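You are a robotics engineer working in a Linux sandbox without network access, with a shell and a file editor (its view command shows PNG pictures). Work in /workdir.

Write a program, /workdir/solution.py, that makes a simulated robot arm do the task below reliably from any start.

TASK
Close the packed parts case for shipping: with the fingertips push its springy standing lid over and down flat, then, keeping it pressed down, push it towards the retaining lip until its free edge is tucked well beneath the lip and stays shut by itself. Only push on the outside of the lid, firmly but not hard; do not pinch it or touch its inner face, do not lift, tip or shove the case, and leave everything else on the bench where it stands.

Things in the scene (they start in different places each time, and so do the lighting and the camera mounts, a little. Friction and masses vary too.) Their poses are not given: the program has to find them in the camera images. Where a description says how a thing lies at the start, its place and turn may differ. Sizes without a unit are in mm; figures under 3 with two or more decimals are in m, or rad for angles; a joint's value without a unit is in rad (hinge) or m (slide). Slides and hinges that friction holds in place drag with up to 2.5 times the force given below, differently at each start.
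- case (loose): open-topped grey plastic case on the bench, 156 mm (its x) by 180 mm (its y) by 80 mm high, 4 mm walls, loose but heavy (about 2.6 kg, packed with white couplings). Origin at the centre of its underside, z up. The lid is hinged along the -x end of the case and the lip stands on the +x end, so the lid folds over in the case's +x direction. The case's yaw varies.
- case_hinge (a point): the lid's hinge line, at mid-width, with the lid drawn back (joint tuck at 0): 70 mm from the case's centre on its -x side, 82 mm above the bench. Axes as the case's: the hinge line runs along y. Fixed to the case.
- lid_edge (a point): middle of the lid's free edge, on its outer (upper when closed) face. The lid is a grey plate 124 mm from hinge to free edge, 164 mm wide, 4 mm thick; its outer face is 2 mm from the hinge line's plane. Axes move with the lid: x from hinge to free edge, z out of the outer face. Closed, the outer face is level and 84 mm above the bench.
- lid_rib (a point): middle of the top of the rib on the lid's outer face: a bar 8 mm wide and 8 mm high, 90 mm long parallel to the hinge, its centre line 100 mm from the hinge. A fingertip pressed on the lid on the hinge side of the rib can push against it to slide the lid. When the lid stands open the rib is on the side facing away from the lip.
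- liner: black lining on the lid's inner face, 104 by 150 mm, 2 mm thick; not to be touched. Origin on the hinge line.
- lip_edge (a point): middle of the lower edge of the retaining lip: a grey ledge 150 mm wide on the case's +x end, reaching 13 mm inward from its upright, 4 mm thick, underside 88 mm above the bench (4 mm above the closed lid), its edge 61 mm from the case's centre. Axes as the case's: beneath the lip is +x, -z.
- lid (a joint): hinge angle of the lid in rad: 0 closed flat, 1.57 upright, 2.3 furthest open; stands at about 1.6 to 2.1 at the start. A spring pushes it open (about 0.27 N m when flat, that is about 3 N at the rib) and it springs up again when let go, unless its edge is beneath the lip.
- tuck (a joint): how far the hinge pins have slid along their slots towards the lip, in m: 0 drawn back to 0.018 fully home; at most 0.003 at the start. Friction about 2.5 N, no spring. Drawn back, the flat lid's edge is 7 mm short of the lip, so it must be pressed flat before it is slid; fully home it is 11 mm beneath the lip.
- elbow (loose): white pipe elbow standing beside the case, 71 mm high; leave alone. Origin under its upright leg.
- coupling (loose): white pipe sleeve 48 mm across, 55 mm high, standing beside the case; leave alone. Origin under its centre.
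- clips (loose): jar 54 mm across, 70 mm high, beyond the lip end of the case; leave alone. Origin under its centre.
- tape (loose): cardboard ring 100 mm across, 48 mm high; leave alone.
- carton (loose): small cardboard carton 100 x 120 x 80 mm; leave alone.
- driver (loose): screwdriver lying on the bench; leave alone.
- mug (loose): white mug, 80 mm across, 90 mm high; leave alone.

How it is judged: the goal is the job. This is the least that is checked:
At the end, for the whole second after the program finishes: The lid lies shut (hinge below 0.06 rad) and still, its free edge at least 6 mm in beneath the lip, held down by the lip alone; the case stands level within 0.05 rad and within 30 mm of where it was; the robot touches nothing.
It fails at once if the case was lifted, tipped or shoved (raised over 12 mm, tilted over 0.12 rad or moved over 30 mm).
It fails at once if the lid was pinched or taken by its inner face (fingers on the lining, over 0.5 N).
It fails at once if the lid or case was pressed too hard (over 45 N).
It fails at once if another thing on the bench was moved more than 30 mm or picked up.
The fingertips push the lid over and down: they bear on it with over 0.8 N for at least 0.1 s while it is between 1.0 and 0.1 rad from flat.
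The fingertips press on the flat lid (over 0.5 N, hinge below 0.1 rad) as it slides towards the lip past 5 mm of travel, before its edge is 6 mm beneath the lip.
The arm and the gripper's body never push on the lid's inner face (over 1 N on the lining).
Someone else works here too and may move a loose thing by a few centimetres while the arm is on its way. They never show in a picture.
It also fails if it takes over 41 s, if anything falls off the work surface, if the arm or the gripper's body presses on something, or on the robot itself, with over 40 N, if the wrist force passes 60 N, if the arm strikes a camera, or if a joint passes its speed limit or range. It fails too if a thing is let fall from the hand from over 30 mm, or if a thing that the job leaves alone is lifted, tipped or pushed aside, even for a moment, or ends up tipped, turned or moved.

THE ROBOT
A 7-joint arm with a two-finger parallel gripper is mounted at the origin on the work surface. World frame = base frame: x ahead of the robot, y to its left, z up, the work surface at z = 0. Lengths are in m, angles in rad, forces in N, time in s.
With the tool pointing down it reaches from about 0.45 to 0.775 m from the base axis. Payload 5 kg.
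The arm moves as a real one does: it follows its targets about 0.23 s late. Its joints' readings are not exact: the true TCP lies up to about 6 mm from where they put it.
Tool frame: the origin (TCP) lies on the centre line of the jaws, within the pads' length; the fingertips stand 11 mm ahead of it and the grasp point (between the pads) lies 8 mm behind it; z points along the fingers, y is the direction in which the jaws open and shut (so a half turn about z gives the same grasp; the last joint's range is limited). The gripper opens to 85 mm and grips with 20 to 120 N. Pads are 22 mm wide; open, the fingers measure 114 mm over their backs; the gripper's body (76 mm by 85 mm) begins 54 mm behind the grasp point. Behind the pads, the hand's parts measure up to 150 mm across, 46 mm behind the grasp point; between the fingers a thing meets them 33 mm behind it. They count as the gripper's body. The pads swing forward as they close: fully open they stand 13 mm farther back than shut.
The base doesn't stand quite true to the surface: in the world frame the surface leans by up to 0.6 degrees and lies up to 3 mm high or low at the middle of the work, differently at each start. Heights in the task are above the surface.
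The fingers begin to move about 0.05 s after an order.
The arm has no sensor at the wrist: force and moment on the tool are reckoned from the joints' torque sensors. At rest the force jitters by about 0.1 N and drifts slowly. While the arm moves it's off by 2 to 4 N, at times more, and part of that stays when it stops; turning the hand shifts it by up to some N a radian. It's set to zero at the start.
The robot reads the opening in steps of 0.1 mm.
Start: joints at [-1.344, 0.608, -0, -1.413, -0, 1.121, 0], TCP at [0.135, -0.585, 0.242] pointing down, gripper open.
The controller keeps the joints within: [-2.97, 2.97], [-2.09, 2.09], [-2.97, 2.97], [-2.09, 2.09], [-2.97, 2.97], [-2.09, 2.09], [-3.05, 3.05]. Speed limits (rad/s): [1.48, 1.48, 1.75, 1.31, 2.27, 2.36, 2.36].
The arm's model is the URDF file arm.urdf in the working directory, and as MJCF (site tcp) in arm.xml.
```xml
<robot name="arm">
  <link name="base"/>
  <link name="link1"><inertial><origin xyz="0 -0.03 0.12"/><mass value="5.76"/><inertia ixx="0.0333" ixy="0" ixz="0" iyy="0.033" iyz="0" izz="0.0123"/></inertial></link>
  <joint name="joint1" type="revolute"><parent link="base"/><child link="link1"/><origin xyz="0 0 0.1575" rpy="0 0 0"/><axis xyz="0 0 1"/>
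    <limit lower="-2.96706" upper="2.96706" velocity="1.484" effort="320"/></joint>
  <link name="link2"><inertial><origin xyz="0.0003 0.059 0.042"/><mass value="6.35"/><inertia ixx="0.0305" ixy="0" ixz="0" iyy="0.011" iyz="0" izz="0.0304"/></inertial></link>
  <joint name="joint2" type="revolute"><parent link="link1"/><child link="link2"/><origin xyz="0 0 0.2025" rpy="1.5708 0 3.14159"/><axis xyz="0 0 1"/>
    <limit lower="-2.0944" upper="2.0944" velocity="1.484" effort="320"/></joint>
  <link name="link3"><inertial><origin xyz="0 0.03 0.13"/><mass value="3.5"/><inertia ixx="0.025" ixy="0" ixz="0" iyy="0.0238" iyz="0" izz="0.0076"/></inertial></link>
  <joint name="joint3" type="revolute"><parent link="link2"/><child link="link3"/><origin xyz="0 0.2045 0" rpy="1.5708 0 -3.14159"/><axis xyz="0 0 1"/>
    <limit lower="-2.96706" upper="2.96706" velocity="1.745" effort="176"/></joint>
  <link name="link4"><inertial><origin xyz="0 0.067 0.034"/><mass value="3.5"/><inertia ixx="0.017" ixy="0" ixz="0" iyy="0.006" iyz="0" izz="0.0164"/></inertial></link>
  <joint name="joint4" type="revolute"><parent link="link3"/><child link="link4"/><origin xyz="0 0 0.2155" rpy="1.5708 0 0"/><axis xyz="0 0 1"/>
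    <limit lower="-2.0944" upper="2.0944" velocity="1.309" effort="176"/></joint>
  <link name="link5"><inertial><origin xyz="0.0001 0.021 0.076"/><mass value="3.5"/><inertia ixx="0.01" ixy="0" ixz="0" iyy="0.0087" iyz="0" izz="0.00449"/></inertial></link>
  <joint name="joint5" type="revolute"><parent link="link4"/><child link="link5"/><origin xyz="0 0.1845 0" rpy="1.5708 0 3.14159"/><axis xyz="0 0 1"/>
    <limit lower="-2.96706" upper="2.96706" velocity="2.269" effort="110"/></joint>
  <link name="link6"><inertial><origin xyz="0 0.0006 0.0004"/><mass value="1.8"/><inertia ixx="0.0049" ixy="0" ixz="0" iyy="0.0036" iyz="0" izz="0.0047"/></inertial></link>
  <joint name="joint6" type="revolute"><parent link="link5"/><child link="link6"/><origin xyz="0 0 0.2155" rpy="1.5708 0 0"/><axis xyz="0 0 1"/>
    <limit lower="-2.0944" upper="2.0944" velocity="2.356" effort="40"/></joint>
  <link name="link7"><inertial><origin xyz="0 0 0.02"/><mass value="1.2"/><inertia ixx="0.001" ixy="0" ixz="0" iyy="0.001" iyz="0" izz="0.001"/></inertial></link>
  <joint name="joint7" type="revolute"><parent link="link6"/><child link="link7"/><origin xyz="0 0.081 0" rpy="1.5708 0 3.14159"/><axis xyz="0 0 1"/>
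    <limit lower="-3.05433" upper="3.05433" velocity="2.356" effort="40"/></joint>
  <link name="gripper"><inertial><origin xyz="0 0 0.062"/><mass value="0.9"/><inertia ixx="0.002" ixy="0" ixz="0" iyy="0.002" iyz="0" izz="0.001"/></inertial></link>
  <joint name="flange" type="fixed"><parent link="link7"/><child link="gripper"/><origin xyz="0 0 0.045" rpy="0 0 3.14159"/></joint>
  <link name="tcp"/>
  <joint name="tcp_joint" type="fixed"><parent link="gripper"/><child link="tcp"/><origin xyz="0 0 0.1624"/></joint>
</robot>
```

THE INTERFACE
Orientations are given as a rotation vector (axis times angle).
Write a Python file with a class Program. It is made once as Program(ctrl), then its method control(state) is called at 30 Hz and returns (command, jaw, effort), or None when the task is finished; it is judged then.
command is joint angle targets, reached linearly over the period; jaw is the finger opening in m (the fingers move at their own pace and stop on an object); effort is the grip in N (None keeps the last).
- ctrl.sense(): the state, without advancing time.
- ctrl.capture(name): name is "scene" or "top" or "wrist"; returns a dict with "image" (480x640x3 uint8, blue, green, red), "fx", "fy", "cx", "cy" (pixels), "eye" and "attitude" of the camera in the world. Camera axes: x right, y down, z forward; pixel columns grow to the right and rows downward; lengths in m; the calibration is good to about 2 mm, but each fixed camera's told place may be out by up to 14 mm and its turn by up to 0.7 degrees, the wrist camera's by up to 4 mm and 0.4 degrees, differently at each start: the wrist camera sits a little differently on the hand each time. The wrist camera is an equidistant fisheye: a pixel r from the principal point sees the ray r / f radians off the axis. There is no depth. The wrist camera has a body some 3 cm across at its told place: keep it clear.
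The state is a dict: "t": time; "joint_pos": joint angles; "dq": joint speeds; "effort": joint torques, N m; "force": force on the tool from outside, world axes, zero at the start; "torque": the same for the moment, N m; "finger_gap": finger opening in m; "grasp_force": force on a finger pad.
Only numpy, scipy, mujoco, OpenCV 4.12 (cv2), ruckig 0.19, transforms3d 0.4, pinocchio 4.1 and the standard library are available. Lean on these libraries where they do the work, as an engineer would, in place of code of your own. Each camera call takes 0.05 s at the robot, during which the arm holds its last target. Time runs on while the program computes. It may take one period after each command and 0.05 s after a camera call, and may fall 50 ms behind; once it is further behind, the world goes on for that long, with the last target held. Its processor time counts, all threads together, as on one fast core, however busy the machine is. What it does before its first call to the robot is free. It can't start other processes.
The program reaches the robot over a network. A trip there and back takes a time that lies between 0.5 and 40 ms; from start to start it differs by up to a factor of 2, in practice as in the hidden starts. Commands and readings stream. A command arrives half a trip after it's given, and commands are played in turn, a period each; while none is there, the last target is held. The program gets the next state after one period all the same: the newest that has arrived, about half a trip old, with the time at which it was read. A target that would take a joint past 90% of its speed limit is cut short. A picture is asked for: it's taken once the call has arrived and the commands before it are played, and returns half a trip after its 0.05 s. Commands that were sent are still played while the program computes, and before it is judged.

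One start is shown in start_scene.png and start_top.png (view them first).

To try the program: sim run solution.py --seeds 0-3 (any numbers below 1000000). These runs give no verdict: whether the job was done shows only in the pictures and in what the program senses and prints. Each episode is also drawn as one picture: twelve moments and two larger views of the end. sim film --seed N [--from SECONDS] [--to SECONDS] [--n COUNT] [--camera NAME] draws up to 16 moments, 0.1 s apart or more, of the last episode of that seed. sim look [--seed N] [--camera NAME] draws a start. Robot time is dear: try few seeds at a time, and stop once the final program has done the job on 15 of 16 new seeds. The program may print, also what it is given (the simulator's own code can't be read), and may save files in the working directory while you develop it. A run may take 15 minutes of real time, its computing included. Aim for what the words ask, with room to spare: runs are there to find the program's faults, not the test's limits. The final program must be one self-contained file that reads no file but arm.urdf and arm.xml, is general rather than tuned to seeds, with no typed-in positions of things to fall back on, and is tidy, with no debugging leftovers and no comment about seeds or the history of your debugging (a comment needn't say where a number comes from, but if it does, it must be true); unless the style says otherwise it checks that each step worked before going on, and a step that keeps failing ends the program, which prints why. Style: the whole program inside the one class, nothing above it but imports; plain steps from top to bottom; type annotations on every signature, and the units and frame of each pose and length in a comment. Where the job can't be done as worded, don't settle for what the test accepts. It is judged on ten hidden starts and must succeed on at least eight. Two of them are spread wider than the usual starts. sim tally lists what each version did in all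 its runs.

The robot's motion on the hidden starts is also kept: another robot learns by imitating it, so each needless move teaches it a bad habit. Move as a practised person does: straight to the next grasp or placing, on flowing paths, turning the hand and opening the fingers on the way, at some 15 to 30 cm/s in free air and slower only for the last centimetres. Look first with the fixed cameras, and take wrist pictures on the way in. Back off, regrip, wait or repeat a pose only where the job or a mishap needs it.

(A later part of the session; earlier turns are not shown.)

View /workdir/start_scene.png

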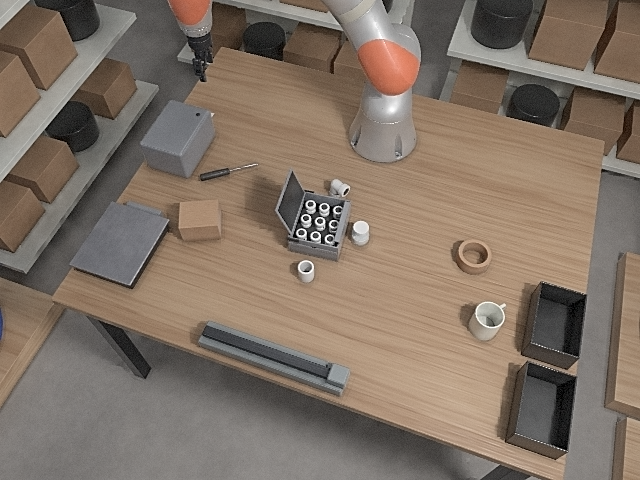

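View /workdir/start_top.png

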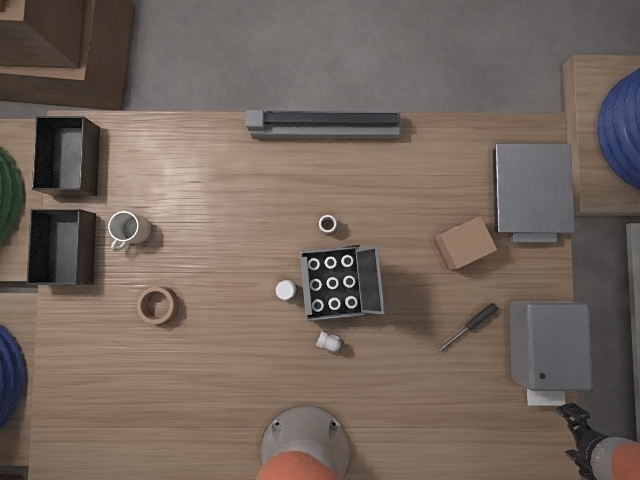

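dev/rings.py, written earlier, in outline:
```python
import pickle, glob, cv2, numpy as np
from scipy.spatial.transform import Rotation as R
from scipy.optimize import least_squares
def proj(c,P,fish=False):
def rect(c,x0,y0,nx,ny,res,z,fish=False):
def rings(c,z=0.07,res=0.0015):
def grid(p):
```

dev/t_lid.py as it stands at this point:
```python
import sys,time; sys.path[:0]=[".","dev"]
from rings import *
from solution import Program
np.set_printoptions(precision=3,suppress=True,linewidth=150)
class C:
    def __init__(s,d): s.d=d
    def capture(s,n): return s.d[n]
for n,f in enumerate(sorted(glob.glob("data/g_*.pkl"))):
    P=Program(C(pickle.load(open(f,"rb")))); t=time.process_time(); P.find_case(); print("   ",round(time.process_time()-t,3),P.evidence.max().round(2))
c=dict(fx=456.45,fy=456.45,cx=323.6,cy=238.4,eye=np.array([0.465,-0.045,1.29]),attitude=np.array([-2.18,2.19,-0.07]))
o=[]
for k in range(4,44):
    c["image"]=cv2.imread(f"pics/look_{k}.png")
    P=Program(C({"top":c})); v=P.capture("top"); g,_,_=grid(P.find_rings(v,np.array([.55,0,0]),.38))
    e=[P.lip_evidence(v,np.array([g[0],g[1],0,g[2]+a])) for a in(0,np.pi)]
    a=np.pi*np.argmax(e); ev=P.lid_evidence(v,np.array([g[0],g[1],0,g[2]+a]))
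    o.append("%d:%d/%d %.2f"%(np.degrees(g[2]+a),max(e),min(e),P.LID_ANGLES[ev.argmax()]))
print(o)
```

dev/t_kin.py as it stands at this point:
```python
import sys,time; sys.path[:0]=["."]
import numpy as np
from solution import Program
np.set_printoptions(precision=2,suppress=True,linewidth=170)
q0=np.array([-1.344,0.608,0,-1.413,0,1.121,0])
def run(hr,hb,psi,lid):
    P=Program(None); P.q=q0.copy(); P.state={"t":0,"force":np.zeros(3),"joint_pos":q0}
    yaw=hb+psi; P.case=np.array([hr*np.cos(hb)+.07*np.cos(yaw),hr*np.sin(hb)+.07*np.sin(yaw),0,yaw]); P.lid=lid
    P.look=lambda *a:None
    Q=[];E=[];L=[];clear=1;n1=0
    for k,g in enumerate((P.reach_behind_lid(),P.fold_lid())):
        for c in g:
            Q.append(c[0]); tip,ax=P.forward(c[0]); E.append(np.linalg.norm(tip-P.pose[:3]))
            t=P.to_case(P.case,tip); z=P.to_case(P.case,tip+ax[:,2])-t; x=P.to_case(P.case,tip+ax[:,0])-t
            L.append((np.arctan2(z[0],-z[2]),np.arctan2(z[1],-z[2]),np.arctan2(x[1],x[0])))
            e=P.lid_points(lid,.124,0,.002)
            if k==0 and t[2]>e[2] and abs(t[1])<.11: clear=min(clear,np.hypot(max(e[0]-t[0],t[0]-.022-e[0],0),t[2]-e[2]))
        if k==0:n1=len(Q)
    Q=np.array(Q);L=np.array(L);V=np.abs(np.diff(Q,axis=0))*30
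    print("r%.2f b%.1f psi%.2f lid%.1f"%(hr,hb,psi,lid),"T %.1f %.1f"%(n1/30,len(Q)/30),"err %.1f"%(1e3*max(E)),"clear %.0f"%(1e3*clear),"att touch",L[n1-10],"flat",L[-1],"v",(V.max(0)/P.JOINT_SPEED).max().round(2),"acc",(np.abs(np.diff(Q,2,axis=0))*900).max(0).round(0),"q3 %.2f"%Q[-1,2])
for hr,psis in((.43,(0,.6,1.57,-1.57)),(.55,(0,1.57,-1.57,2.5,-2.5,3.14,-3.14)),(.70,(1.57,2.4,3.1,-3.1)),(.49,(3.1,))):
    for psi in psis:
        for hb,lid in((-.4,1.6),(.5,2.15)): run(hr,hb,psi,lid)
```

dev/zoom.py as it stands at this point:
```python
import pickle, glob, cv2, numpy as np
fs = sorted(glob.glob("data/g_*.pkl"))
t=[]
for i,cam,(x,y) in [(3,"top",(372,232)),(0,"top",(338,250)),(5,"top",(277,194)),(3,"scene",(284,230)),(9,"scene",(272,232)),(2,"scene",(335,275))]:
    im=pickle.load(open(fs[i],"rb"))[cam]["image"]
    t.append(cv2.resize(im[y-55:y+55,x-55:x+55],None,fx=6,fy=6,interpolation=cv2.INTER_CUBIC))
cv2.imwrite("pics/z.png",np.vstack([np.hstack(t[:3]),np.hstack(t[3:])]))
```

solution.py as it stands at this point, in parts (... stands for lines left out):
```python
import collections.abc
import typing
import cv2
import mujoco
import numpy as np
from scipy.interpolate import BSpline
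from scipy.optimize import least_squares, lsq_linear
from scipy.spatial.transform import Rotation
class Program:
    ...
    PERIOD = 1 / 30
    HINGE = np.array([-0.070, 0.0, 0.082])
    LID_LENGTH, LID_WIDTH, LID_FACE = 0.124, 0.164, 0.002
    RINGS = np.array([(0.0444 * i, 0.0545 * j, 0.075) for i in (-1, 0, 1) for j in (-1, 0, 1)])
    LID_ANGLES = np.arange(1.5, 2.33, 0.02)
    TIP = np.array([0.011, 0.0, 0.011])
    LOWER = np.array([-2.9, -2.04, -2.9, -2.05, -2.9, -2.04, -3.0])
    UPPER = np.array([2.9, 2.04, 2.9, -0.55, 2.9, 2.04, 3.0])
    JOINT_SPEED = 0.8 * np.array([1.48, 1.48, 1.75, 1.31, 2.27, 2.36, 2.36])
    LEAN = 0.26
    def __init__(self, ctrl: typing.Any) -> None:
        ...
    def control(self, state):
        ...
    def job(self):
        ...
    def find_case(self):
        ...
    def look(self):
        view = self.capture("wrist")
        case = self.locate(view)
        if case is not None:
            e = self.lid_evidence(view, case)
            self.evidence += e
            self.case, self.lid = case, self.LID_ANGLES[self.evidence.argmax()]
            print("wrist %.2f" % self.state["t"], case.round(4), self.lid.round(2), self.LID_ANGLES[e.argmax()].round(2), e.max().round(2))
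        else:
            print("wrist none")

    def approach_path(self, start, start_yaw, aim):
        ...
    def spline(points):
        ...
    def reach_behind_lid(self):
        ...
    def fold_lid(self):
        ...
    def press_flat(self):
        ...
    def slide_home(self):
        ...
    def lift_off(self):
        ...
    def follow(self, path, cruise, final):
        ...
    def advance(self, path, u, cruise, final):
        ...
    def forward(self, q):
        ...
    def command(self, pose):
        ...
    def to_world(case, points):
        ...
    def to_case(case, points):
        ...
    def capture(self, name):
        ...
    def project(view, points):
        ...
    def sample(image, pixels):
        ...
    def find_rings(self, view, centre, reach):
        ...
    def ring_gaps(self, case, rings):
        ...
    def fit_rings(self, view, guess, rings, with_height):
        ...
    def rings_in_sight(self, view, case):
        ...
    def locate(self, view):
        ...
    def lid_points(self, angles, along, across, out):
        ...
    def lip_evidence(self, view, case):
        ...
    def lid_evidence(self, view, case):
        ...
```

```bash
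cd /workdir; cp solution.py dev/v0.py; cat > solution.py <<'E'
import collections.abc
import typing

import cv2
import mujoco
import numpy as np
from scipy.interpolate import BSpline
from scipy.optimize import least_squares, lsq_linear
from scipy.spatial.transform import Rotation


class Program:
    """Folds the lid of the parts case flat with the shut fingertips and slides it beneath the lip.

    Units are m, rad, s and N throughout.
    World frame: the robot's base. Case frame: origin under the case's centre, x from the hinge to the lip, z up.
    A "case" is the case frame's pose in the world: [x, y, z, yaw].
    The "tip" is the leading corner of the shut fingertips. A "pose" of the hand is [x, y, z, yaw, lean]: the tip in
    the world, the heading of the hand's camera side, and how far the hand leans back from upright.
    A "view" is a camera's picture together with its calibration and its pose in the world.
    """

    Command = tuple[np.ndarray, float, float]  # joint targets (rad), finger opening (m), grip (N)
    Motion = collections.abc.Generator[Command, None, typing.Any]
    View = dict[str, typing.Any]

    # The case (m, case frame).
    BOX = np.array([(x, y, z) for x in (-0.078, 0.078) for y in (-0.09, 0.09) for z in (0.0, 0.08)])
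    HINGE = np.array([-0.070, 0.0, 0.082])
    LIP_EDGE, LIP_TOP = 0.061, 0.092  # x of the lip's edge, z of its top
    FLAT = 0.084  # z of the shut lid's outer face
    HOME = 0.044  # x of the rib's hinge side with the lid slid fully home
    RING_TOP = 0.068  # z of the rims of the nine packed couplings, which serve as landmarks
    RINGS = np.c_[np.mgrid[-1:2, -1:2].reshape(2, 9).T * [0.0444, 0.0545], np.full(9, RING_TOP)]

    # The lid (m from the hinge line) and the angles at which it may stand open (rad).
    LID_LENGTH, LID_WIDTH, LID_FACE = 0.124, 0.164, 0.002
    LID_ANGLES = np.arange(1.5, 2.33, 0.02)

    # The robot.
    PERIOD = 1 / 30  # s
    TIP = np.array([0.011, 0.0, 0.011])  # m, tool frame
    OPEN_PAD = np.array([0.011, 0.0427, -0.002])  # inner leading corner of an open pad; m, tool frame
    WRIST = np.array([0.0, 0.0, -0.2884])  # centre of the wrist; m, tool frame
    SHOULDER = np.array([0.0, 0.0, 0.36])  # m, world frame
    REACH = (0.435, 0.785)  # usable distance from shoulder to wrist, m
    LOWER = np.array([-2.9, -2.04, -2.9, -2.05, -2.9, -2.04, -3.0])  # usable joint range, rad
    UPPER = np.array([2.9, 2.04, 2.9, -0.5, 2.9, 2.04, 3.0])
    JOINT_SPEED = 0.8 * np.array([1.48, 1.48, 1.75, 1.31, 2.27, 2.36, 2.36])  # rad/s

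    # The push.
    LEAN = 0.3  # lean of the hand as it meets the lid, where the arm's reach allows; rad
    DEPTH = 0.029  # tip below the standing lid's edge: past the rib, yet the edge stays clear of the linkage; m
    STANDOFF = 0.028  # the tip comes down this far behind the lid's edge; m
    PRESS = 5.0  # downward force on the flat lid on top of what its spring takes; N

    def __init__(self, ctrl: typing.Any) -> None:
        self.ctrl = ctrl
        self.model = mujoco.MjModel.from_xml_path("arm.xml")
        self.data = mujoco.MjData(self.model)
        self.speed = 0.0  # of the tip's target along its path, m/s
        self.mount = np.zeros(3)  # correction to the wrist camera's told place; m, camera frame
        self.steps = self.job()

    def control(self, state: dict[str, typing.Any]) -> Command | None:
        self.state = state
        try:
            return next(self.steps, None)
        except RuntimeError as reason:
            print("Stopped:", reason)
            return None

    # ---- The job ----

    def job(self) -> Motion:
        self.q = np.array(self.state["joint_pos"])
        self.calibrate_wrist_camera()
        self.find_case()
        yield from self.reach_behind_lid()
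        yield from self.fold_lid()
        yield from self.press_flat()
        yield from self.slide_home()
        yield from self.lift_off()

    def calibrate_wrist_camera(self) -> None:
        """Correct the wrist camera's place so that it sees the open pads where they really are."""
        view = self.capture("wrist")
        tip, axes = self.forward(self.q)
        shade = np.log(cv2.GaussianBlur(view["image"][..., 2].astype(np.float32), (0, 0), 0.7) + 20)
        # A pad's outline from its corner (m, tool frame), and the shifts at which to look for it (pixels).
        outline = np.r_[np.outer(np.linspace(0.001, 0.006, 8), [0, 1, 0]),
                        np.outer(np.linspace(0.003, 0.018, 8), [-1, 0, 0])]
        shifts = np.mgrid[-18:18:0.25, -18:18:0.25].reshape(2, -1).T
        corners, seen = [], []
        for side in (-1, 1):
            corners.append(tip + axes @ (self.OPEN_PAD * [1, side, 1] - self.TIP))
            pixels = self.project(view, corners[-1] + outline * [1, side, 1] @ axes.T) + shifts[:, None]
            outward = np.repeat([[0.0, -1.0], [-side, 0.0]], 8, axis=0)
            contrast = self.sample(shade, pixels + outward) - self.sample(shade, pixels - outward)
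            score = contrast[:, :8].mean(1).clip(0) * contrast[:, 8:].mean(1).clip(0)
            seen.append(self.project(view, corners[-1]) + shifts[score.argmax()])
        fit = least_squares(lambda d: (self.project(view, np.array(corners) - view["axes"] @ d) - seen).ravel(),
                            np.zeros(3))
        if np.abs(fit.x).max() < 0.008 and np.abs(fit.fun).max() < 2:
            self.mount = fit.x
        print("mount", (1e3 * fit.x).round(1), fit.fun.round(1))

    def find_case(self) -> None:
        """Find the case and the angle of its lid with the fixed cameras."""
        top, scene = self.capture("top"), self.capture("scene")
        rings = self.find_rings(top, np.array([0.55, 0.0, 0.0]), 0.42)
        guesses = [np.array([*ring[:2], 0.0, yaw]) for ring in rings for yaw in np.arange(0, np.pi, 0.06)]
        guess = min(guesses, key=lambda g: self.ring_gaps(g, rings).min(0).clip(0, 0.01).sum(), default=None)
        if guess is None or np.sum(self.ring_gaps(guess, rings).min(0) < 0.009) < 7:
            raise RuntimeError("the top camera does not show the open case")
        case = self.fit_rings(top, guess, rings)
        self.case = max(case, case + [0, 0, 0, np.pi], key=lambda c: self.lip_evidence(top, c))
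        self.evidence = np.zeros(len(self.LID_ANGLES))
        self.update_lid(top, self.case)
        second = self.locate(scene)
        if second is not None:
            self.update_lid(scene, second)
            self.case = 0.6 * self.case + 0.4 * second
        print("fixed", self.case.round(4), self.lid.round(2))

    def reach_behind_lid(self) -> Motion:
        """Swing over and dip behind the lid, steered by wrist pictures on the way."""
        start, axes = self.forward(self.q)
        start = np.r_[start, np.arctan2(axes[1, 0], axes[0, 0]), np.arcsin(axes[2, 0])]
        hinge = self.to_world(self.case, self.HINGE)
        bearing = np.arctan2(hinge[1], hinge[0])
        self.case[3] = bearing + (self.case[3] - bearing + np.pi) % (2 * np.pi) - np.pi
        # The aim, [case, lid angle, lean], glides to each new sighting so that the path never jumps.
        goal = np.r_[self.case, self.lid, self.choose_lean()]
        aim, rate = goal.copy(), np.zeros(6)
        looks = [0.34, 0.46, 0.58]  # shares of the path
        share = 0.0
        while share < 1:
            rate += self.PERIOD * (49 * (goal - aim) - 14 * rate)
            aim += self.PERIOD * rate
            path = self.approach_path(start, aim)
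            share = self.advance(path, share, 0.3, 0.1)
            yield self.command(path(share))
            if looks and share > looks[0]:
                looks.pop(0)
                self.look()
                goal = np.r_[self.case, self.lid, self.choose_lean()]
        self.aim = aim

    def fold_lid(self) -> Motion:
        """Carry the lid round its hinge until it is nearly flat."""
        lid, lean = self.aim[4:]
        upright = min(lid - 0.1, np.pi / 2 + lean)
        rising = [self.hold_point(angle, lean) for angle in np.linspace(lid, upright, 2 + int((lid - upright) / 0.12))]
        # From there the tip spirals in towards the hinge, so that its friction keeps the lid drawn back.
        x, _, z = rising[-1] - self.HINGE
        share = np.linspace(0, 1, 15)[1:]
        radius = np.interp(share ** 2, [0, 1], [np.hypot(x, z), 0.087])
        falling = self.lid_points(np.interp(share, [0, 1], [np.arctan2(z, x), 0.12]), radius, 0.0, 0.0)
        points = np.r_[rising, falling]
        blend = np.linspace(0, 1, len(points))[:, None]
        points = (1 - blend) * self.to_world(self.aim, points) + blend * self.to_world(self.case, points)
        yaws = (1 - blend) * self.aim[3] + blend * self.case[3]
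        leans = lean * np.r_[np.ones(len(rising)), 1 - share]
        yield from self.follow(self.spline(np.c_[points, yaws, leans]), 0.15, 0.02)

    def press_flat(self) -> Motion:
        """Go on down until the lid is felt to lie on the case."""
        pose, forces = self.pose.copy(), []
        while True:
            height = self.to_case(self.case, pose[:3])[2] - self.FLAT
            pose[2] -= self.PERIOD * np.interp(height, [0.0, 0.006], [0.007, 0.02])
            yield self.command(pose)
            forces.append(self.force()[2])
            if height < -0.008:
                raise RuntimeError("no lid felt")
            if len(forces) > 8 and forces[-1] - np.median(forces[-8:-2]) > 3:
                break
        self.spring = np.median(forces[-8:-2])
        print("flat at", (1e3 * self.tip()).round(1))
        self.pose[2] = self.case[2] + self.tip()[2] - 0.0003

    def slide_home(self) -> Motion:
        """Keep the lid pressed and push it towards the lip until it stops."""
        pose, trail = self.pose.copy(), []
        ahead = np.array([np.cos(self.case[3]), np.sin(self.case[3]), 0.0])
        self.speed = 0.0
        while True:
            left = self.HOME - self.to_case(self.case, pose[:3])[0]
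            self.speed = min(self.speed + 0.2 * self.PERIOD, np.interp(left, [0.001, 0.009], [0.007, 0.04]))
            pose[:3] += self.PERIOD * self.speed * ahead
            pose[2] += self.PERIOD * np.clip(0.0002 * (self.force()[2] - self.spring - self.PRESS), -0.003, 0.003)
            yield self.command(pose)
            x, push = self.tip()[0], -self.force()[0]
            trail.append((x, push))
            rise = push - min(force for at, force in trail if at > x - 0.002)
            if x > self.HOME - 0.004 and rise > 4 or left < -0.007:
                break
        print("home at", (1e3 * self.tip()).round(1), rise)
        self.pose[:3] += ahead * (x - 0.0005 - self.to_case(self.case, pose[:3])[0])

    def lift_off(self) -> Motion:
        self.speed = 0.0
        yield from self.follow(self.spline(self.pose + np.outer(np.linspace(0, 0.06, 4), [0, 0, 1, 0, 0])), 0.2, 0.0)
        for _ in range(3):
            yield self.command(self.pose)
        self.capture("wrist")

    # ---- Paths ----

    def hold_point(self, lid: float, lean: float) -> np.ndarray:
        """Where the tip is when the pad lies against the standing lid's edge (m, case frame)."""
        edge = self.lid_points(lid, self.LID_LENGTH, 0.0, self.LID_FACE)
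        return edge - self.DEPTH * np.array([-np.sin(lean), 0.0, np.cos(lean)])

    def choose_lean(self) -> float:
        """The largest lean, up to LEAN, with which the arm reaches behind the lid (rad)."""
        leans = np.linspace(self.LEAN, -0.45, 76)
        tip = self.to_world(self.case, self.hold_point(self.lid, 0.0) - [self.STANDOFF, 0, 0])
        wrists = [tip + self.hand_axes(self.case[3], lean) @ (self.WRIST - self.TIP) for lean in leans]
        distance = np.linalg.norm(wrists - self.SHOULDER, axis=1)
        return float(leans[np.abs(distance - distance.clip(*self.REACH)).argmin()])

    def approach_path(self, start: np.ndarray, aim: np.ndarray) -> BSpline:
        """Poses from the start in an arch round the base, down behind the lid and forward on to it."""
        lid, lean = aim[4:]
        edge, hold = self.lid_points(lid, self.LID_LENGTH, 0.0, self.LID_FACE), self.hold_point(lid, lean)
        behind = min(edge[0], hold[0]) - self.STANDOFF
        low = hold[2] - 0.004
        near = self.to_world(aim, [(behind, 0, 0.31), (behind, 0, edge[2] + 0.02), (behind, 0, low),
                                   (hold[0] - 0.014, 0, low), hold])
        bearings = np.linspace(np.arctan2(start[1], start[0]), np.arctan2(near[0, 1], near[0, 0]), 4)[1:3]
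        radii = np.linspace(np.hypot(*start[:2]), np.hypot(*near[0, :2]), 4)[1:3]
        far = np.c_[radii * np.cos(bearings), radii * np.sin(bearings), [0.28, 0.31]]
        turned = np.array([0, 0.3, 0.85, 1, 1, 1, 1, 1])[:, None]
        return self.spline(np.c_[np.r_[[start[:3]], far, near], start[3:] + turned * ([aim[3], lean] - start[3:])])

    @staticmethod
    def spline(poses: np.ndarray) -> BSpline:
        """A smooth path, over shares 0 to 1, from the first pose past the others to the last."""
        return BSpline(np.r_[np.zeros(3), np.linspace(0, 1, len(poses) - 2), np.ones(3)], poses, 3)

    def follow(self, path: BSpline, cruise: float, final: float) -> Motion:
        """Run along a path at the cruising speed and arrive with the final one (m/s)."""
        share = 0.0
        while share < 1:
            share = self.advance(path, share, cruise, final)
            yield self.command(path(share))

    def advance(self, path: BSpline, share: float, cruise: float, final: float) -> float:
        """The share of the path reached one period on, braking in time for bends and for the end."""
        acceleration = 0.5  # m/s^2
        shares = np.linspace(share, 1, 200)
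        first, second = path(shares, 1), path(shares, 2)
        pace = np.linalg.norm(first[:, :3], axis=1)
        bend = np.linalg.norm(np.cross(first[:, :3], second[:, :3]), axis=1) / pace ** 3  # 1/m
        pace = np.maximum(pace, 0.17 * np.abs(first[:, 3]))  # a radian of turning the hand counts as 0.17 m
        length = np.r_[0, np.cumsum((pace[1:] + pace[:-1]) / 2 * np.diff(shares))]
        limit = np.minimum(cruise, np.sqrt(0.7 * acceleration / (bend + 1e-6)))
        limit[-1] = final
        self.speed = min(self.speed + acceleration * self.PERIOD, np.sqrt(limit ** 2 + 2 * acceleration * length).min())
        return float(np.interp(self.speed * self.PERIOD, length, shares))

    # ---- The arm ----

    def tip(self) -> np.ndarray:
        """The measured tip (m, case frame)."""
        return self.to_case(self.case, self.forward(self.state["joint_pos"])[0])

    def force(self) -> np.ndarray:
        """The measured force on the hand (N, case axes)."""
        return self.to_case(self.case * [0, 0, 0, 1], self.state["force"])

    def forward(self, q: np.ndarray) -> tuple[np.ndarray, np.ndarray]:
        """The tip (m) and the tool's axes in the world at the given joint angles."""
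        self.data.qpos[:] = q
        mujoco.mj_kinematics(self.model, self.data)
        axes = self.data.site("tcp").xmat.reshape(3, 3).copy()
        return self.data.site("tcp").xpos + axes @ self.TIP, axes

    @staticmethod
    def hand_axes(yaw: float, lean: float) -> np.ndarray:
        """The tool's axes in the world."""
        return Rotation.from_euler("ZYX", [yaw, -lean, np.pi]).as_matrix()

    def command(self, pose: np.ndarray) -> Command:
        """Joint targets for a pose, fingers shut. At a joint's limit the elbow gives way, then the lean."""
        self.pose = np.array(pose)
        wanted = self.hand_axes(*pose[3:])
        lower = np.maximum(self.LOWER, self.q - self.JOINT_SPEED * self.PERIOD)
        upper = np.minimum(self.UPPER, self.q + self.JOINT_SPEED * self.PERIOD)
        weight = np.diag([1.0, 0.3, 1.0]) @ wanted.T
        elbow = np.eye(7)[2]
        q = self.q.copy()
        for _ in range(2):
            tip, axes = self.forward(q)
            mujoco.mj_comPos(self.model, self.data)
            linear, angular = np.zeros((2, 3, 7))
            mujoco.mj_jac(self.model, self.data, linear, angular, tip, self.model.body("gripper").id)
            turn = Rotation.from_matrix(wanted @ axes.T).as_rotvec()
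            rows = np.vstack([100 * linear, weight @ angular, 0.03 * elbow, 0.03 * np.eye(7)])
            errors = np.r_[100 * (pose[:3] - tip), weight @ turn, -0.03 * q[2], 0.03 * (self.q - q)]
            q += lsq_linear(rows, errors, (lower - q, upper - q), method="bvls").x
        self.q = q
        return q, 0.0, 40.0

    # ---- Geometry ----

    @staticmethod
    def to_world(case: np.ndarray, points: typing.Any) -> np.ndarray:
        c, s = np.cos(case[3]), np.sin(case[3])
        return np.asarray(points) @ np.array([[c, s, 0], [-s, c, 0], [0, 0, 1]]) + case[:3]

    @staticmethod
    def to_case(case: np.ndarray, points: np.ndarray) -> np.ndarray:
        c, s = np.cos(case[3]), np.sin(case[3])
        return (points - case[:3]) @ np.array([[c, -s, 0], [s, c, 0], [0, 0, 1]])

    def lid_points(self, angle: typing.Any, along: typing.Any, across: typing.Any, out: float) -> np.ndarray:
        """Points given along, across and out of the lid (m) in the case frame, at a hinge angle (rad)."""
        c, s = np.cos(angle), np.sin(angle)
        return self.HINGE + np.stack(np.broadcast_arrays(along * c - out * s, across, along * s + out * c), -1)

    # ---- Seeing ----

    def capture(self, name: str) -> View:
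        view = dict(self.ctrl.capture(name), fisheye=name == "wrist")
        view["axes"] = Rotation.from_rotvec(view["attitude"]).as_matrix()
        if name == "wrist":
            view["eye"] = view["eye"] + view["axes"] @ self.mount
        return view

    @staticmethod
    def project(view: View, points: np.ndarray) -> np.ndarray:
        """The pixels (column, row) at which world points (m) appear."""
        x, y, z = np.moveaxis((points - view["eye"]) @ view["axes"], -1, 0)
        r = np.maximum(np.hypot(x, y), 1e-9)
        scale = np.arctan2(r, z) / r if view["fisheye"] else 1 / z
        return np.stack([view["cx"] + view["fx"] * x * scale, view["cy"] + view["fy"] * y * scale], -1)

    @staticmethod
    def sample(image: np.ndarray, pixels: np.ndarray) -> np.ndarray:
        """The image's values at a table of pixels."""
        return cv2.remap(image, pixels.astype(np.float32), None, cv2.INTER_LINEAR)

    def look(self) -> bool:
        """Update the case and its lid from a wrist picture; False if it does not show them."""
        view = self.capture("wrist")
        case = self.locate(view)
        if case is not None:
            print("wrist %.2f" % self.state["t"], "shift", (1e3 * (case - self.case)).round(1), "lid %.2f" % self.lid, "tip", (1e3 * self.tip()).round())
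            self.case = case
            self.update_lid(view, case)
        else:
            print("wrist none")
        return case is not None

    def find_rings(self, view: View, centre: np.ndarray, reach: float) -> np.ndarray:
        """Centres of coupling rims (m, world frame) within reach (m) of a point on the bench."""
        step, half = 0.0015, 13  # m per cell of the bird's-eye picture; half the template, cells
        ticks = np.arange(-reach, reach, step)
        plane = np.stack(np.broadcast_arrays(ticks[None], ticks[:, None], self.RING_TOP), -1) + centre
        flat = self.sample(view["image"], self.project(view, plane))[..., 0].astype(np.float32)
        radius = step * np.hypot(*np.mgrid[-half:half + 1, -half:half + 1])
        ring = cv2.GaussianBlur(((radius > 0.0095) & (radius < 0.016)).astype(np.float32), (0, 0), 1)
        match = cv2.matchTemplate(flat, ring, cv2.TM_CCOEFF_NORMED)
        peaks = (match == cv2.dilate(match, np.ones((15, 15)))) & (match > 0.65)
        found = []
        for j, i in np.argwhere(peaks[1:-1, 1:-1]) + 1:
            shift = [(a - c) / (2 * (a - 2 * b + c) - 1e-9) for a, b, c in (match[j, i - 1:i + 2], match[j - 1:j + 2, i])]
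            found.append(plane[j + half, i + half] + step * np.array([*shift, 0.0]))
        return np.reshape(found, (-1, 3))

    def ring_gaps(self, case: np.ndarray, rings: np.ndarray) -> np.ndarray:
        """Distances (m) from each rim found (rows) to each rim of a case (columns)."""
        return np.linalg.norm(self.to_world(case, self.RINGS) - rings[:, None], axis=2)

    def fit_rings(self, view: View, guess: np.ndarray, rings: np.ndarray) -> np.ndarray:
        """Refine a guess at the case. Only the wrist camera is near enough to tell its height."""
        gaps = self.ring_gaps(guess, rings)
        seen = gaps.min(0) < 0.009
        pixels = self.project(view, rings[gaps.argmin(0)[seen]])
        free = np.array([1, 1, view["fisheye"], 1])
        fit = least_squares(
            lambda d: (self.project(view, self.to_world(guess + free * d, self.RINGS[seen])) - pixels).ravel(),
            np.zeros(4), loss="soft_l1", f_scale=0.5)
        return guess + free * fit.x

    def rings_in_sight(self, view: View, case: np.ndarray) -> np.ndarray:
        """Which rims of a case would be in the picture and not behind the lid."""
        pixels = self.project(view, self.to_world(case, self.RINGS))
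        eye, edge = self.to_case(case, view["eye"]), self.lid_points(self.lid, self.LID_LENGTH, 0.0, 0.0)
        hidden_to = eye[0] + (edge[0] - eye[0]) * (eye[2] - self.RING_TOP) / (eye[2] - edge[2])  # m, case x
        return np.all((pixels > 20) & (pixels < [620, 460]), 1) & (self.RINGS[:, 0] > hidden_to + 0.008)

    def locate(self, view: View) -> np.ndarray | None:
        """The case in a view, sought within some centimetres of where it was last seen."""
        rings = self.find_rings(view, self.case[:3], 0.17)
        best, guess = -np.inf, None
        for turn in np.arange(-0.36, 0.37, 0.09):
            turned = self.case + [0, 0, 0, turn]
            grid = self.to_world(turned, self.RINGS)
            shifts = (rings[:, None] - grid).reshape(-1, 3)
            gaps = np.linalg.norm(grid[:, None] + shifts[:, None, None] - rings, axis=3).min(2, initial=1.0)
            for shift, gap in zip(shifts, gaps):
                seen = gap < 0.009
                if seen.sum() >= 5:
                    case = turned + [*shift, 0]
                    missing = self.rings_in_sight(view, case) & ~seen
                    score = np.sum(1 - gap[seen] / 0.018) - missing.sum() - 10 * np.linalg.norm(shift)
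                    if score > best:
                        best, guess = score, case
        return None if guess is None else self.fit_rings(view, guess, rings)

    def lip_evidence(self, view: View, case: np.ndarray) -> float:
        """How much an unbroken light band, with the dark inside of the case next to it, lies where the lip would be."""
        levels = []
        for near, far, percentile in ((0.003, 0.013, 15), (-0.009, -0.004, 30)):  # m from the lip's edge
            x, y = np.meshgrid(self.LIP_EDGE + np.linspace(near, far, 4), np.linspace(-0.068, 0.068, 24))
            band = self.to_world(case, np.dstack([x, y, np.full_like(x, self.LIP_TOP)]))
            levels.append(np.percentile(self.sample(view["image"], self.project(view, band))[..., 0], percentile))
        return float(levels[0] - levels[1])

    def update_lid(self, view: View, case: np.ndarray) -> None:
        """Add how well the lid's outline fits this view at each angle, and take the best angle so far."""
        n = 16  # points on each side of the lid; twice as many on its free edge
        side, width = np.linspace(0.04, self.LID_LENGTH, n), np.linspace(-0.5, 0.5, 2 * n) * self.LID_WIDTH
        along = np.r_[side, np.full(2 * n, self.LID_LENGTH), side]
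        across = np.r_[np.full(n, width[0]), width, np.full(n, width[-1])]
        on_edge = np.r_[np.zeros(n), np.ones(2 * n), np.zeros(n)]
        rim, onward, face = (
            self.project(view, self.to_world(case, self.lid_points(self.LID_ANGLES[:, None], *place)))
            for place in ((along, across, 0.0), (along + 0.001 * (1 - on_edge), across + 0.001 * on_edge, 0.0),
                          (along, across, self.LID_FACE)))
        normal = (onward - rim)[..., ::-1] * [1, -1] / np.linalg.norm(onward - rim, axis=-1, keepdims=True)
        normal *= np.sign(np.sum(normal * (rim - rim.mean(1, keepdims=True)), -1, keepdims=True))
        outline = rim + normal * np.abs(np.sum(normal * (face - rim), -1, keepdims=True))
        # Against the bench the outline steps from grey to brown; against the case only the shade changes.
        image = cv2.GaussianBlur(view["image"], (0, 0), 0.8)
        margin = 4.0 if view["fisheye"] else 1.7  # pixels
        inside, outside = (self.sample(image, outline + d * normal) + 8.0 for d in (-margin, margin))
        brown = [(colour[..., 2] - colour[..., 0]) / colour.sum(-1) for colour in (inside, outside)]
        browner = np.clip((brown[1] - brown[0]) / 0.08, -1, 1)
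        shade = np.clip(np.abs(np.log(outside.sum(-1) / inside.sum(-1))) / 0.3, 0, 1)
        box = np.zeros(image.shape[:2], np.uint8)
        corners = self.project(view, self.to_world(case, self.BOX)).round().astype(np.int32)
        cv2.fillConvexPoly(box, cv2.convexHull(corners), 1)
        on_case = self.sample(cv2.dilate(box, np.ones((3, 3))), rim)
        self.evidence += np.where(on_case, 0.4 * shade, np.minimum(browner + 0.7 * shade, 1)).mean(1)
        self.lid = self.LID_ANGLES[self.evidence.argmax()]
E
cat > dev/t_lid.py <<'E'
import sys,time; sys.path[:0]=[".","dev"]
from rings import *
from solution import Program
np.set_printoptions(precision=3,suppress=True,linewidth=150)
class C:
    def __init__(s,d): s.d=d
    def capture(s,n): return s.d[n]
M=[]
for n,f in enumerate(sorted(glob.glob("data/g_*.pkl"))):
    d=pickle.load(open(f,"rb")); P=Program(C(d)); P.q=d["state"]["joint_pos"]; t=time.process_time(); P.calibrate_wrist_camera(); M.append(P.mount); t1=time.process_time()-t;P.find_case(); print("   ",round(t1,3),round(time.process_time()-t,3),P.evidence.max().round(2))
A=np.array([[0.0001,-0.9632,-0.2688],[1,-0.0003,0.0014],[-0.0014,-0.2688,0.9632]])
M=1e3*np.array(M)@A.T; print(M, M.mean(0),M.std(0))
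c=dict(fx=456.45,fy=456.45,cx=323.6,cy=238.4,eye=np.array([0.465,-0.045,1.29]),attitude=np.array([-2.18,2.19,-0.07]))
o=[]
for k in range(4,44):
    c["image"]=cv2.imread(f"pics/look_{k}.png")
    P=Program(C({"top":c})); v=P.capture("top"); g,_,_=grid(P.find_rings(v,np.array([.55,0,0]),.38))
    e=[P.lip_evidence(v,np.array([g[0],g[1],0,g[2]+a])) for a in(0,np.pi)]
    a=np.pi*np.argmax(e)
    o.append("%d:%d/%d"%(np.degrees(g[2]+a),max(e),min(e)))
print(o)
E
python3 dev/t_lid.py
cat > dev/t_kin.py <<'E'
import sys,time; sys.path[:0]=["."]
import numpy as np, cv2
from scipy.signal import lfilter
from solution import Program
np.set_printoptions(precision=2,suppress=True,linewidth=190)
q0=np.array([-1.344,0.608,0,-1.413,0,1.121,0])
tiles=[]
def run(hr,hb,psi,lid,draw=False):
    P=Program(None); P.q=q0.copy(); P.state={"t":0,"force":np.zeros(3),"joint_pos":q0}
    yaw=hb+psi; P.case=np.array([hr*np.cos(hb)+.07*np.cos(yaw),hr*np.sin(hb)+.07*np.sin(yaw),0,yaw]); P.lid=lid
    Q=[];LK=[]
    def look(*a): Q.extend([Q[-1]]*2); LK.append(len(Q)); return True
    P.look=look
    for g in (P.reach_behind_lid(),P.fold_lid()):
        for c in g: Q.append(c[0])
    n=len(Q); Qc=np.array(Q+[Q[-1]]*15); A=np.repeat(Qc-q0,10,0)
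    for tau in(.118,.062): a=np.exp(-1/300/tau); A=lfilter([1-a],[1,-a],A,axis=0)
    A=A[::5]+q0
    # frictionless lid pushed by the finger's leading side
    th=lid; clear=1; dE=[]; mC=[]; T=[]; vc=None; on_rib=9
    for q in A:
        tip,ax=P.forward(q); t=P.to_case(P.case,tip); u=P.to_case(P.case,tip-ax[:,2])-t; nn=np.array([u[2],0,-u[0]]); T.append(t)
        e=P.lid_points(th,.124,0,.002)
        if vc is None and t[2]>e[2] and abs(t[1])<.11: clear=min(clear,np.hypot(max(e[0]-t[0],t[0]-.022-e[0],0),t[2]-e[2]))
        if t[2]>e[2] and vc is None or abs(t[1])>.05: continue
        for _ in range(400):
            E,Cc,B=[P.lid_points(th,a,0,o)-t for a,o in((.124,.002),(.104,.01),(.096,.01))]
            d=t-P.HINGE; al=d[0]*np.cos(th)+d[2]*np.sin(th); out=-d[0]*np.sin(th)+d[2]*np.cos(th)
            if any(p@u>0 and p@nn<0 for p in(E,Cc,B)) or out<(.01 if .096<al<.104 else .002):
                th-=.002
                if vc is None: vc=np.linalg.norm(T[-1]-T[-2])*60
            else: break
        if vc is not None:
            if E@nn<.009: dE.append(E@u)
            if Cc@nn<.003: mC.append(Cc@u)
    T=np.array(T); r=np.hypot(T[:,0]+.07,T[:,2]-.082); an=np.arctan2(T[:,2]-.082,T[:,0]+.07)
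    k=np.argmax((an<1.2)&(r<.1)); rr=np.interp([.13,.3,.6,.9],an[k:][::-1],r[k:][::-1])*1e3
    V=np.abs(np.diff(Qc,axis=0))*30
    print("r%.2f b%.1f psi%5.2f lid%.1f"%(hr,hb,psi,lid),"T %.1f"%(n/30),"lean %.2f"%P.aim[5],"clear %.0f"%(1e3*clear),"vc %.2f"%vc,"edge depth max %.0f"%(1e3*max(dE,default=0)),"rib margin %.0f"%(1e3*min(mC,default=.099)),"r",rr.round(0),"v",(V.max(0)/P.JOINT_SPEED).max().round(2),"acc",(np.abs(np.diff(A,2,axis=0))*3600).max().round(1),"looks",[tuple((1e3*T[2*i-4]).round().astype(int).tolist()) for i in LK])
    im=np.full((330,400,3),255,np.uint8); px=lambda p:np.int32(np.c_[250+1e3*p[:,0],350-1e3*p[:,2]])
    cv2.polylines(im,[px(P.lid_points(lid,np.array([0,.124]),0,0))],False,(0,0,0),3)
    for p in px(T[::2]): cv2.circle(im,tuple(p),1,(255,0,0),-1)
    cv2.putText(im,"%.2f %.2f %.1f"%(hr,psi,lid),(5,320),0,.6,(0,0,0)); tiles.append(im)
for hr,psis in((.43,(0,1.57,-1.57)),(.55,(0,1.57,-1.57,3.14,-2.5)),(.70,(2.4,-3.1))):
    for psi in psis:
        for hb,lid in((-.4,1.6),(.5,2.15)): run(hr,hb,psi,lid)
cv2.imwrite("pics/z.png",np.vstack([np.hstack(tiles[i:i+5]) for i in range(0,20,5)]))
E
python3 dev/t_kin.py
```

View /workdir/pics/z.png

```text
mount [-0.4 -3.5 -0.8] [-0.   0.4 -0.  -0.4]
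fixed [ 0.513 -0.042  0.     6.14 ] 1.7
    0.032 0.088 1.59
mount [ 2.7 -2.6  0.5] [ 0.  -0.3  0.   0.3]
fixed [0.652 0.027 0.    0.791] 2.02
    0.022 0.076 1.88
mount [-1.1 -3.3  1.4] [ 0.  -0.2  0.   0.2]
fixed [0.616 0.045 0.    2.008] 1.94
    0.021 0.071 1.85
mount [ 0.1 -1.1  2.2] [ 0.  -0.6  0.   0.6]
fixed [ 0.553 -0.152  0.     1.592] 1.96
    0.022 0.078 1.93
mount [ 0.   0.7 -1.9] [ 0.  -0.4  0.   0.4]
fixed [ 0.566 -0.078  0.     0.337] 1.74
    0.021 0.075 1.35
mount [-0.7  2.4 -0.2] [-0.   0.3 -0.  -0.3]
fixed [0.669 0.076 0.    1.458] 1.64
    0.022 0.075 1.29
mount [ 1.2 -1.2  1.4] [ 0.  -0.7  0.   0.7]
fixed [0.539 0.007 0.    1.375] 1.88
    0.021 0.069 1.89
mount [-1.1 -1.8  3.1] [ 0.  -0.2  0.   0.2]
fixed [ 0.551 -0.122  0.     2.09 ] 1.84
    0.022 0.076 1.68
mount [ 1.3 -2.   1. ] [-0.   0.3 -0.  -0.3]
fixed [0.56  0.162 0.    2.913] 1.8
    0.021 0.068 1.36
mount [-1.4 -1.2  1.4] [-0.   0.3 -0.  -0.3]
fixed [ 0.541 -0.156  0.     3.217] 1.7
    0.022 0.074 1.2
mount [ 2.6 -2.6 -1.9] [ 0.  -0.3  0.   0.3]
fixed [ 0.501 -0.14   0.     3.892] 1.92
    0.022 0.071 1.11
mount [-1.1 -3.6 -1.4] [-0.   0.3 -0.  -0.3]
fixed [ 0.617 -0.076  0.     2.397] 1.68
    0.022 0.073 1.37
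[[ 3.6   -0.42   0.201]
 [ 2.413  2.692  1.172]
 [ 2.814 -1.076  2.217]
 [ 0.419  0.119  2.425]
 [-0.217  0.044 -1.994]
 [-2.278 -0.68  -0.813]
 [ 0.762  1.227  1.682]
 [ 0.937 -1.074  3.498]
 [ 1.699  1.338  1.531]
 [ 0.737 -1.404  1.704]
 [ 3.033  2.567 -1.139]
 [ 3.825 -1.052 -0.414]] [1.479 0.19  0.839] [1.698 1.377 1.586]
['311:75/7', '352:104/-23', '261:72/-4', '88:93/27', '277:114/-2', '54:102/-6', '60:87/-19', '10:98/-12', '23:108/-19', '286:70/27', '134:82/-5', '115:64/24', '275:67/21', '323:78/0', '119:83/22', '44:91/-18', '36:70/-1', '205:91/-9', '318:78/-2', '268:93/9', '293:116/-3', '317:67/4', '287:63/-10', '105:94/14', '275:86/33', '256:66/-3', '328:106/-11', '212:68/-6', '29:55/6', '24:90/-5', '214:96/-17', '39:68/-1', '59:101/26', '96:66/-2', '279:82/3', '78:84/11', '121:92/-11', '145:69/10', '58:84/-14', '329:102/19']
r0.43 b-0.4 psi 0.00 lid1.6 T 4.4 lean -0.12 clear 30 vc 0.09 edge depth max 30 rib margin 9 r [87. 87. 89. 91.] v 0.53 acc 2.4 looks [(-79, -88, 306), (-100, -20, 290), (-106, -3, 258)]
r0.43 b0.5 psi 0.00 lid2.1 T 6.0 lean -0.36 clear 37 vc 0.11 edge depth max 32 rib margin 9 r [87. 87. 90. 92.] v 0.66 acc 3.2 looks [(-172, -125, 306), (-174, -33, 285), (-177, -4, 244)]
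r0.43 b-0.4 psi 1.57 lid1.6 T 4.3 lean 0.30 clear 27 vc 0.09 edge depth max 0 rib margin 7 r [87. 87. 90. 93.] v 0.88 acc 3.7 looks [(-191, -15, 306), (-127, -5, 292), (-108, -1, 262)]
r0.43 b0.5 psi 1.57 lid2.1 T 5.9 lean 0.30 clear 27 vc 0.11 edge depth max 30 rib margin 6 r [87. 86. 88. 90.] v 0.68 acc 2.5 looks [(-297, 41, 306), (-199, 8, 284), (-172, 1, 243)]
r0.43 b-0.4 psi-1.57 lid1.6 T 4.5 lean 0.30 clear 26 vc 0.09 edge depth max 0 rib margin 7 r [87. 87. 90. 93.] v 0.73 acc 4.2 looks [(-7, 24, 306), (-80, 7, 291), (-100, 1, 261)]
r0.43 b0.5 psi-1.57 lid2.1 T 6.5 lean 0.30 clear 27 vc 0.12 edge depth max 30 rib margin 5 r [87. 86. 88. 90.] v 0.65 acc 2.9 looks [(-11, 2, 306), (-124, 3, 286), (-162, 1, 244)]
r0.55 b-0.4 psi 0.00 lid1.6 T 4.4 lean 0.28 clear 26 vc 0.09 edge depth max 0 rib margin 7 r [87. 88. 91. 94.] v 0.67 acc 2.2 looks [(-103, -102, 306), (-103, -25, 291), (-103, -4, 261)]
r0.55 b0.5 psi 0.00 lid2.1 T 6.2 lean 0.05 clear 27 vc 0.11 edge depth max 31 rib margin 6 r [87. 87. 89. 91.] v 0.58 acc 2.6 looks [(-193, -149, 306), (-172, -41, 286), (-168, -5, 243)]
r0.55 b-0.4 psi 1.57 lid1.6 T 4.4 lean 0.30 clear 27 vc 0.09 edge depth max 0 rib margin 7 r [87. 87. 90. 93.] v 0.85 acc 3.2 looks [(-203, 11, 306), (-128, 2, 291), (-108, 0, 260)]
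r0.55 b0.5 psi 1.57 lid2.1 T 6.2 lean 0.30 clear 27 vc 0.10 edge depth max 30 rib margin 5 r [87. 86. 88. 90.] v 0.59 acc 2.1 looks [(-312, 65, 306), (-204, 15, 284), (-173, 2, 245)]
r0.55 b-0.4 psi-1.57 lid1.6 T 4.6 lean 0.30 clear 26 vc 0.09 edge depth max 0 rib margin 7 r [87. 87. 90. 93.] v 0.66 acc 3.5 looks [(3, -2, 306), (-76, 0, 290), (-100, 0, 257)]
r0.55 b0.5 psi-1.57 lid2.1 T 6.7 lean 0.30 clear 26 vc 0.12 edge depth max 30 rib margin 5 r [87. 86. 88. 90.] v 0.55 acc 2.3 looks [(10, -26, 306), (-117, -5, 286), (-162, 0, 242)]
r0.55 b-0.4 psi 3.14 lid1.6 T 5.1 lean 0.30 clear 27 vc 0.09 edge depth max 0 rib margin 7 r [87. 87. 90. 93.] v 1.0 acc 6.1 looks [(-89, 109, 306), (-100, 29, 292), (-103, 5, 260)]
r0.55 b0.5 psi 3.14 lid2.1 T 6.7 lean 0.30 clear 27 vc 0.11 edge depth max 30 rib margin 5 r [87. 86. 87. 89.] v 0.86 acc 4.7 looks [(-106, 166, 305), (-152, 47, 284), (-166, 6, 245)]
r0.55 b-0.4 psi-2.50 lid1.6 T 4.6 lean 0.30 clear 27 vc 0.09 edge depth max 0 rib margin 7 r [87. 87. 90. 93.] v 0.94 acc 4.2 looks [(-28, 84, 306), (-84, 23, 292), (-101, 4, 260)]
r0.55 b0.5 psi-2.50 lid2.1 T 6.8 lean 0.30 clear 27 vc 0.10 edge depth max 30 rib margin 5 r [87. 86. 88. 90.] v 0.69 acc 2.1 looks [(-22, 113, 306), (-131, 31, 283), (-163, 4, 243)]
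r0.70 b-0.4 psi 2.40 lid1.6 T 4.8 lean 0.18 clear 27 vc 0.09 edge depth max 0 rib margin 8 r [87. 87. 89. 92.] v 0.83 acc 3.2 looks [(-148, 113, 307), (-115, 27, 290), (-105, 4, 257)]
r0.70 b0.5 psi 2.40 lid2.1 T 7.0 lean -0.02 clear 28 vc 0.12 edge depth max 31 rib margin 7 r [87. 87. 89. 91.] v 0.57 acc 2.1 looks [(-213, 196, 306), (-181, 50, 283), (-170, 5, 239)]
r0.70 b-0.4 psi-3.10 lid1.6 T 4.8 lean 0.10 clear 27 vc 0.08 edge depth max 0 rib margin 8 r [87. 87. 89. 91.] v 1.0 acc 6.6 looks [(-56, 117, 307), (-92, 30, 289), (-102, 4, 258)]
r0.70 b0.5 psi-3.10 lid2.1 T 7.2 lean -0.10 clear 30 vc 0.11 edge depth max 31 rib margin 8 r [87. 87. 89. 91.] v 1.0 acc 6.5 looks [(-73, 183, 305), (-145, 51, 283), (-168, 5, 241)]
```

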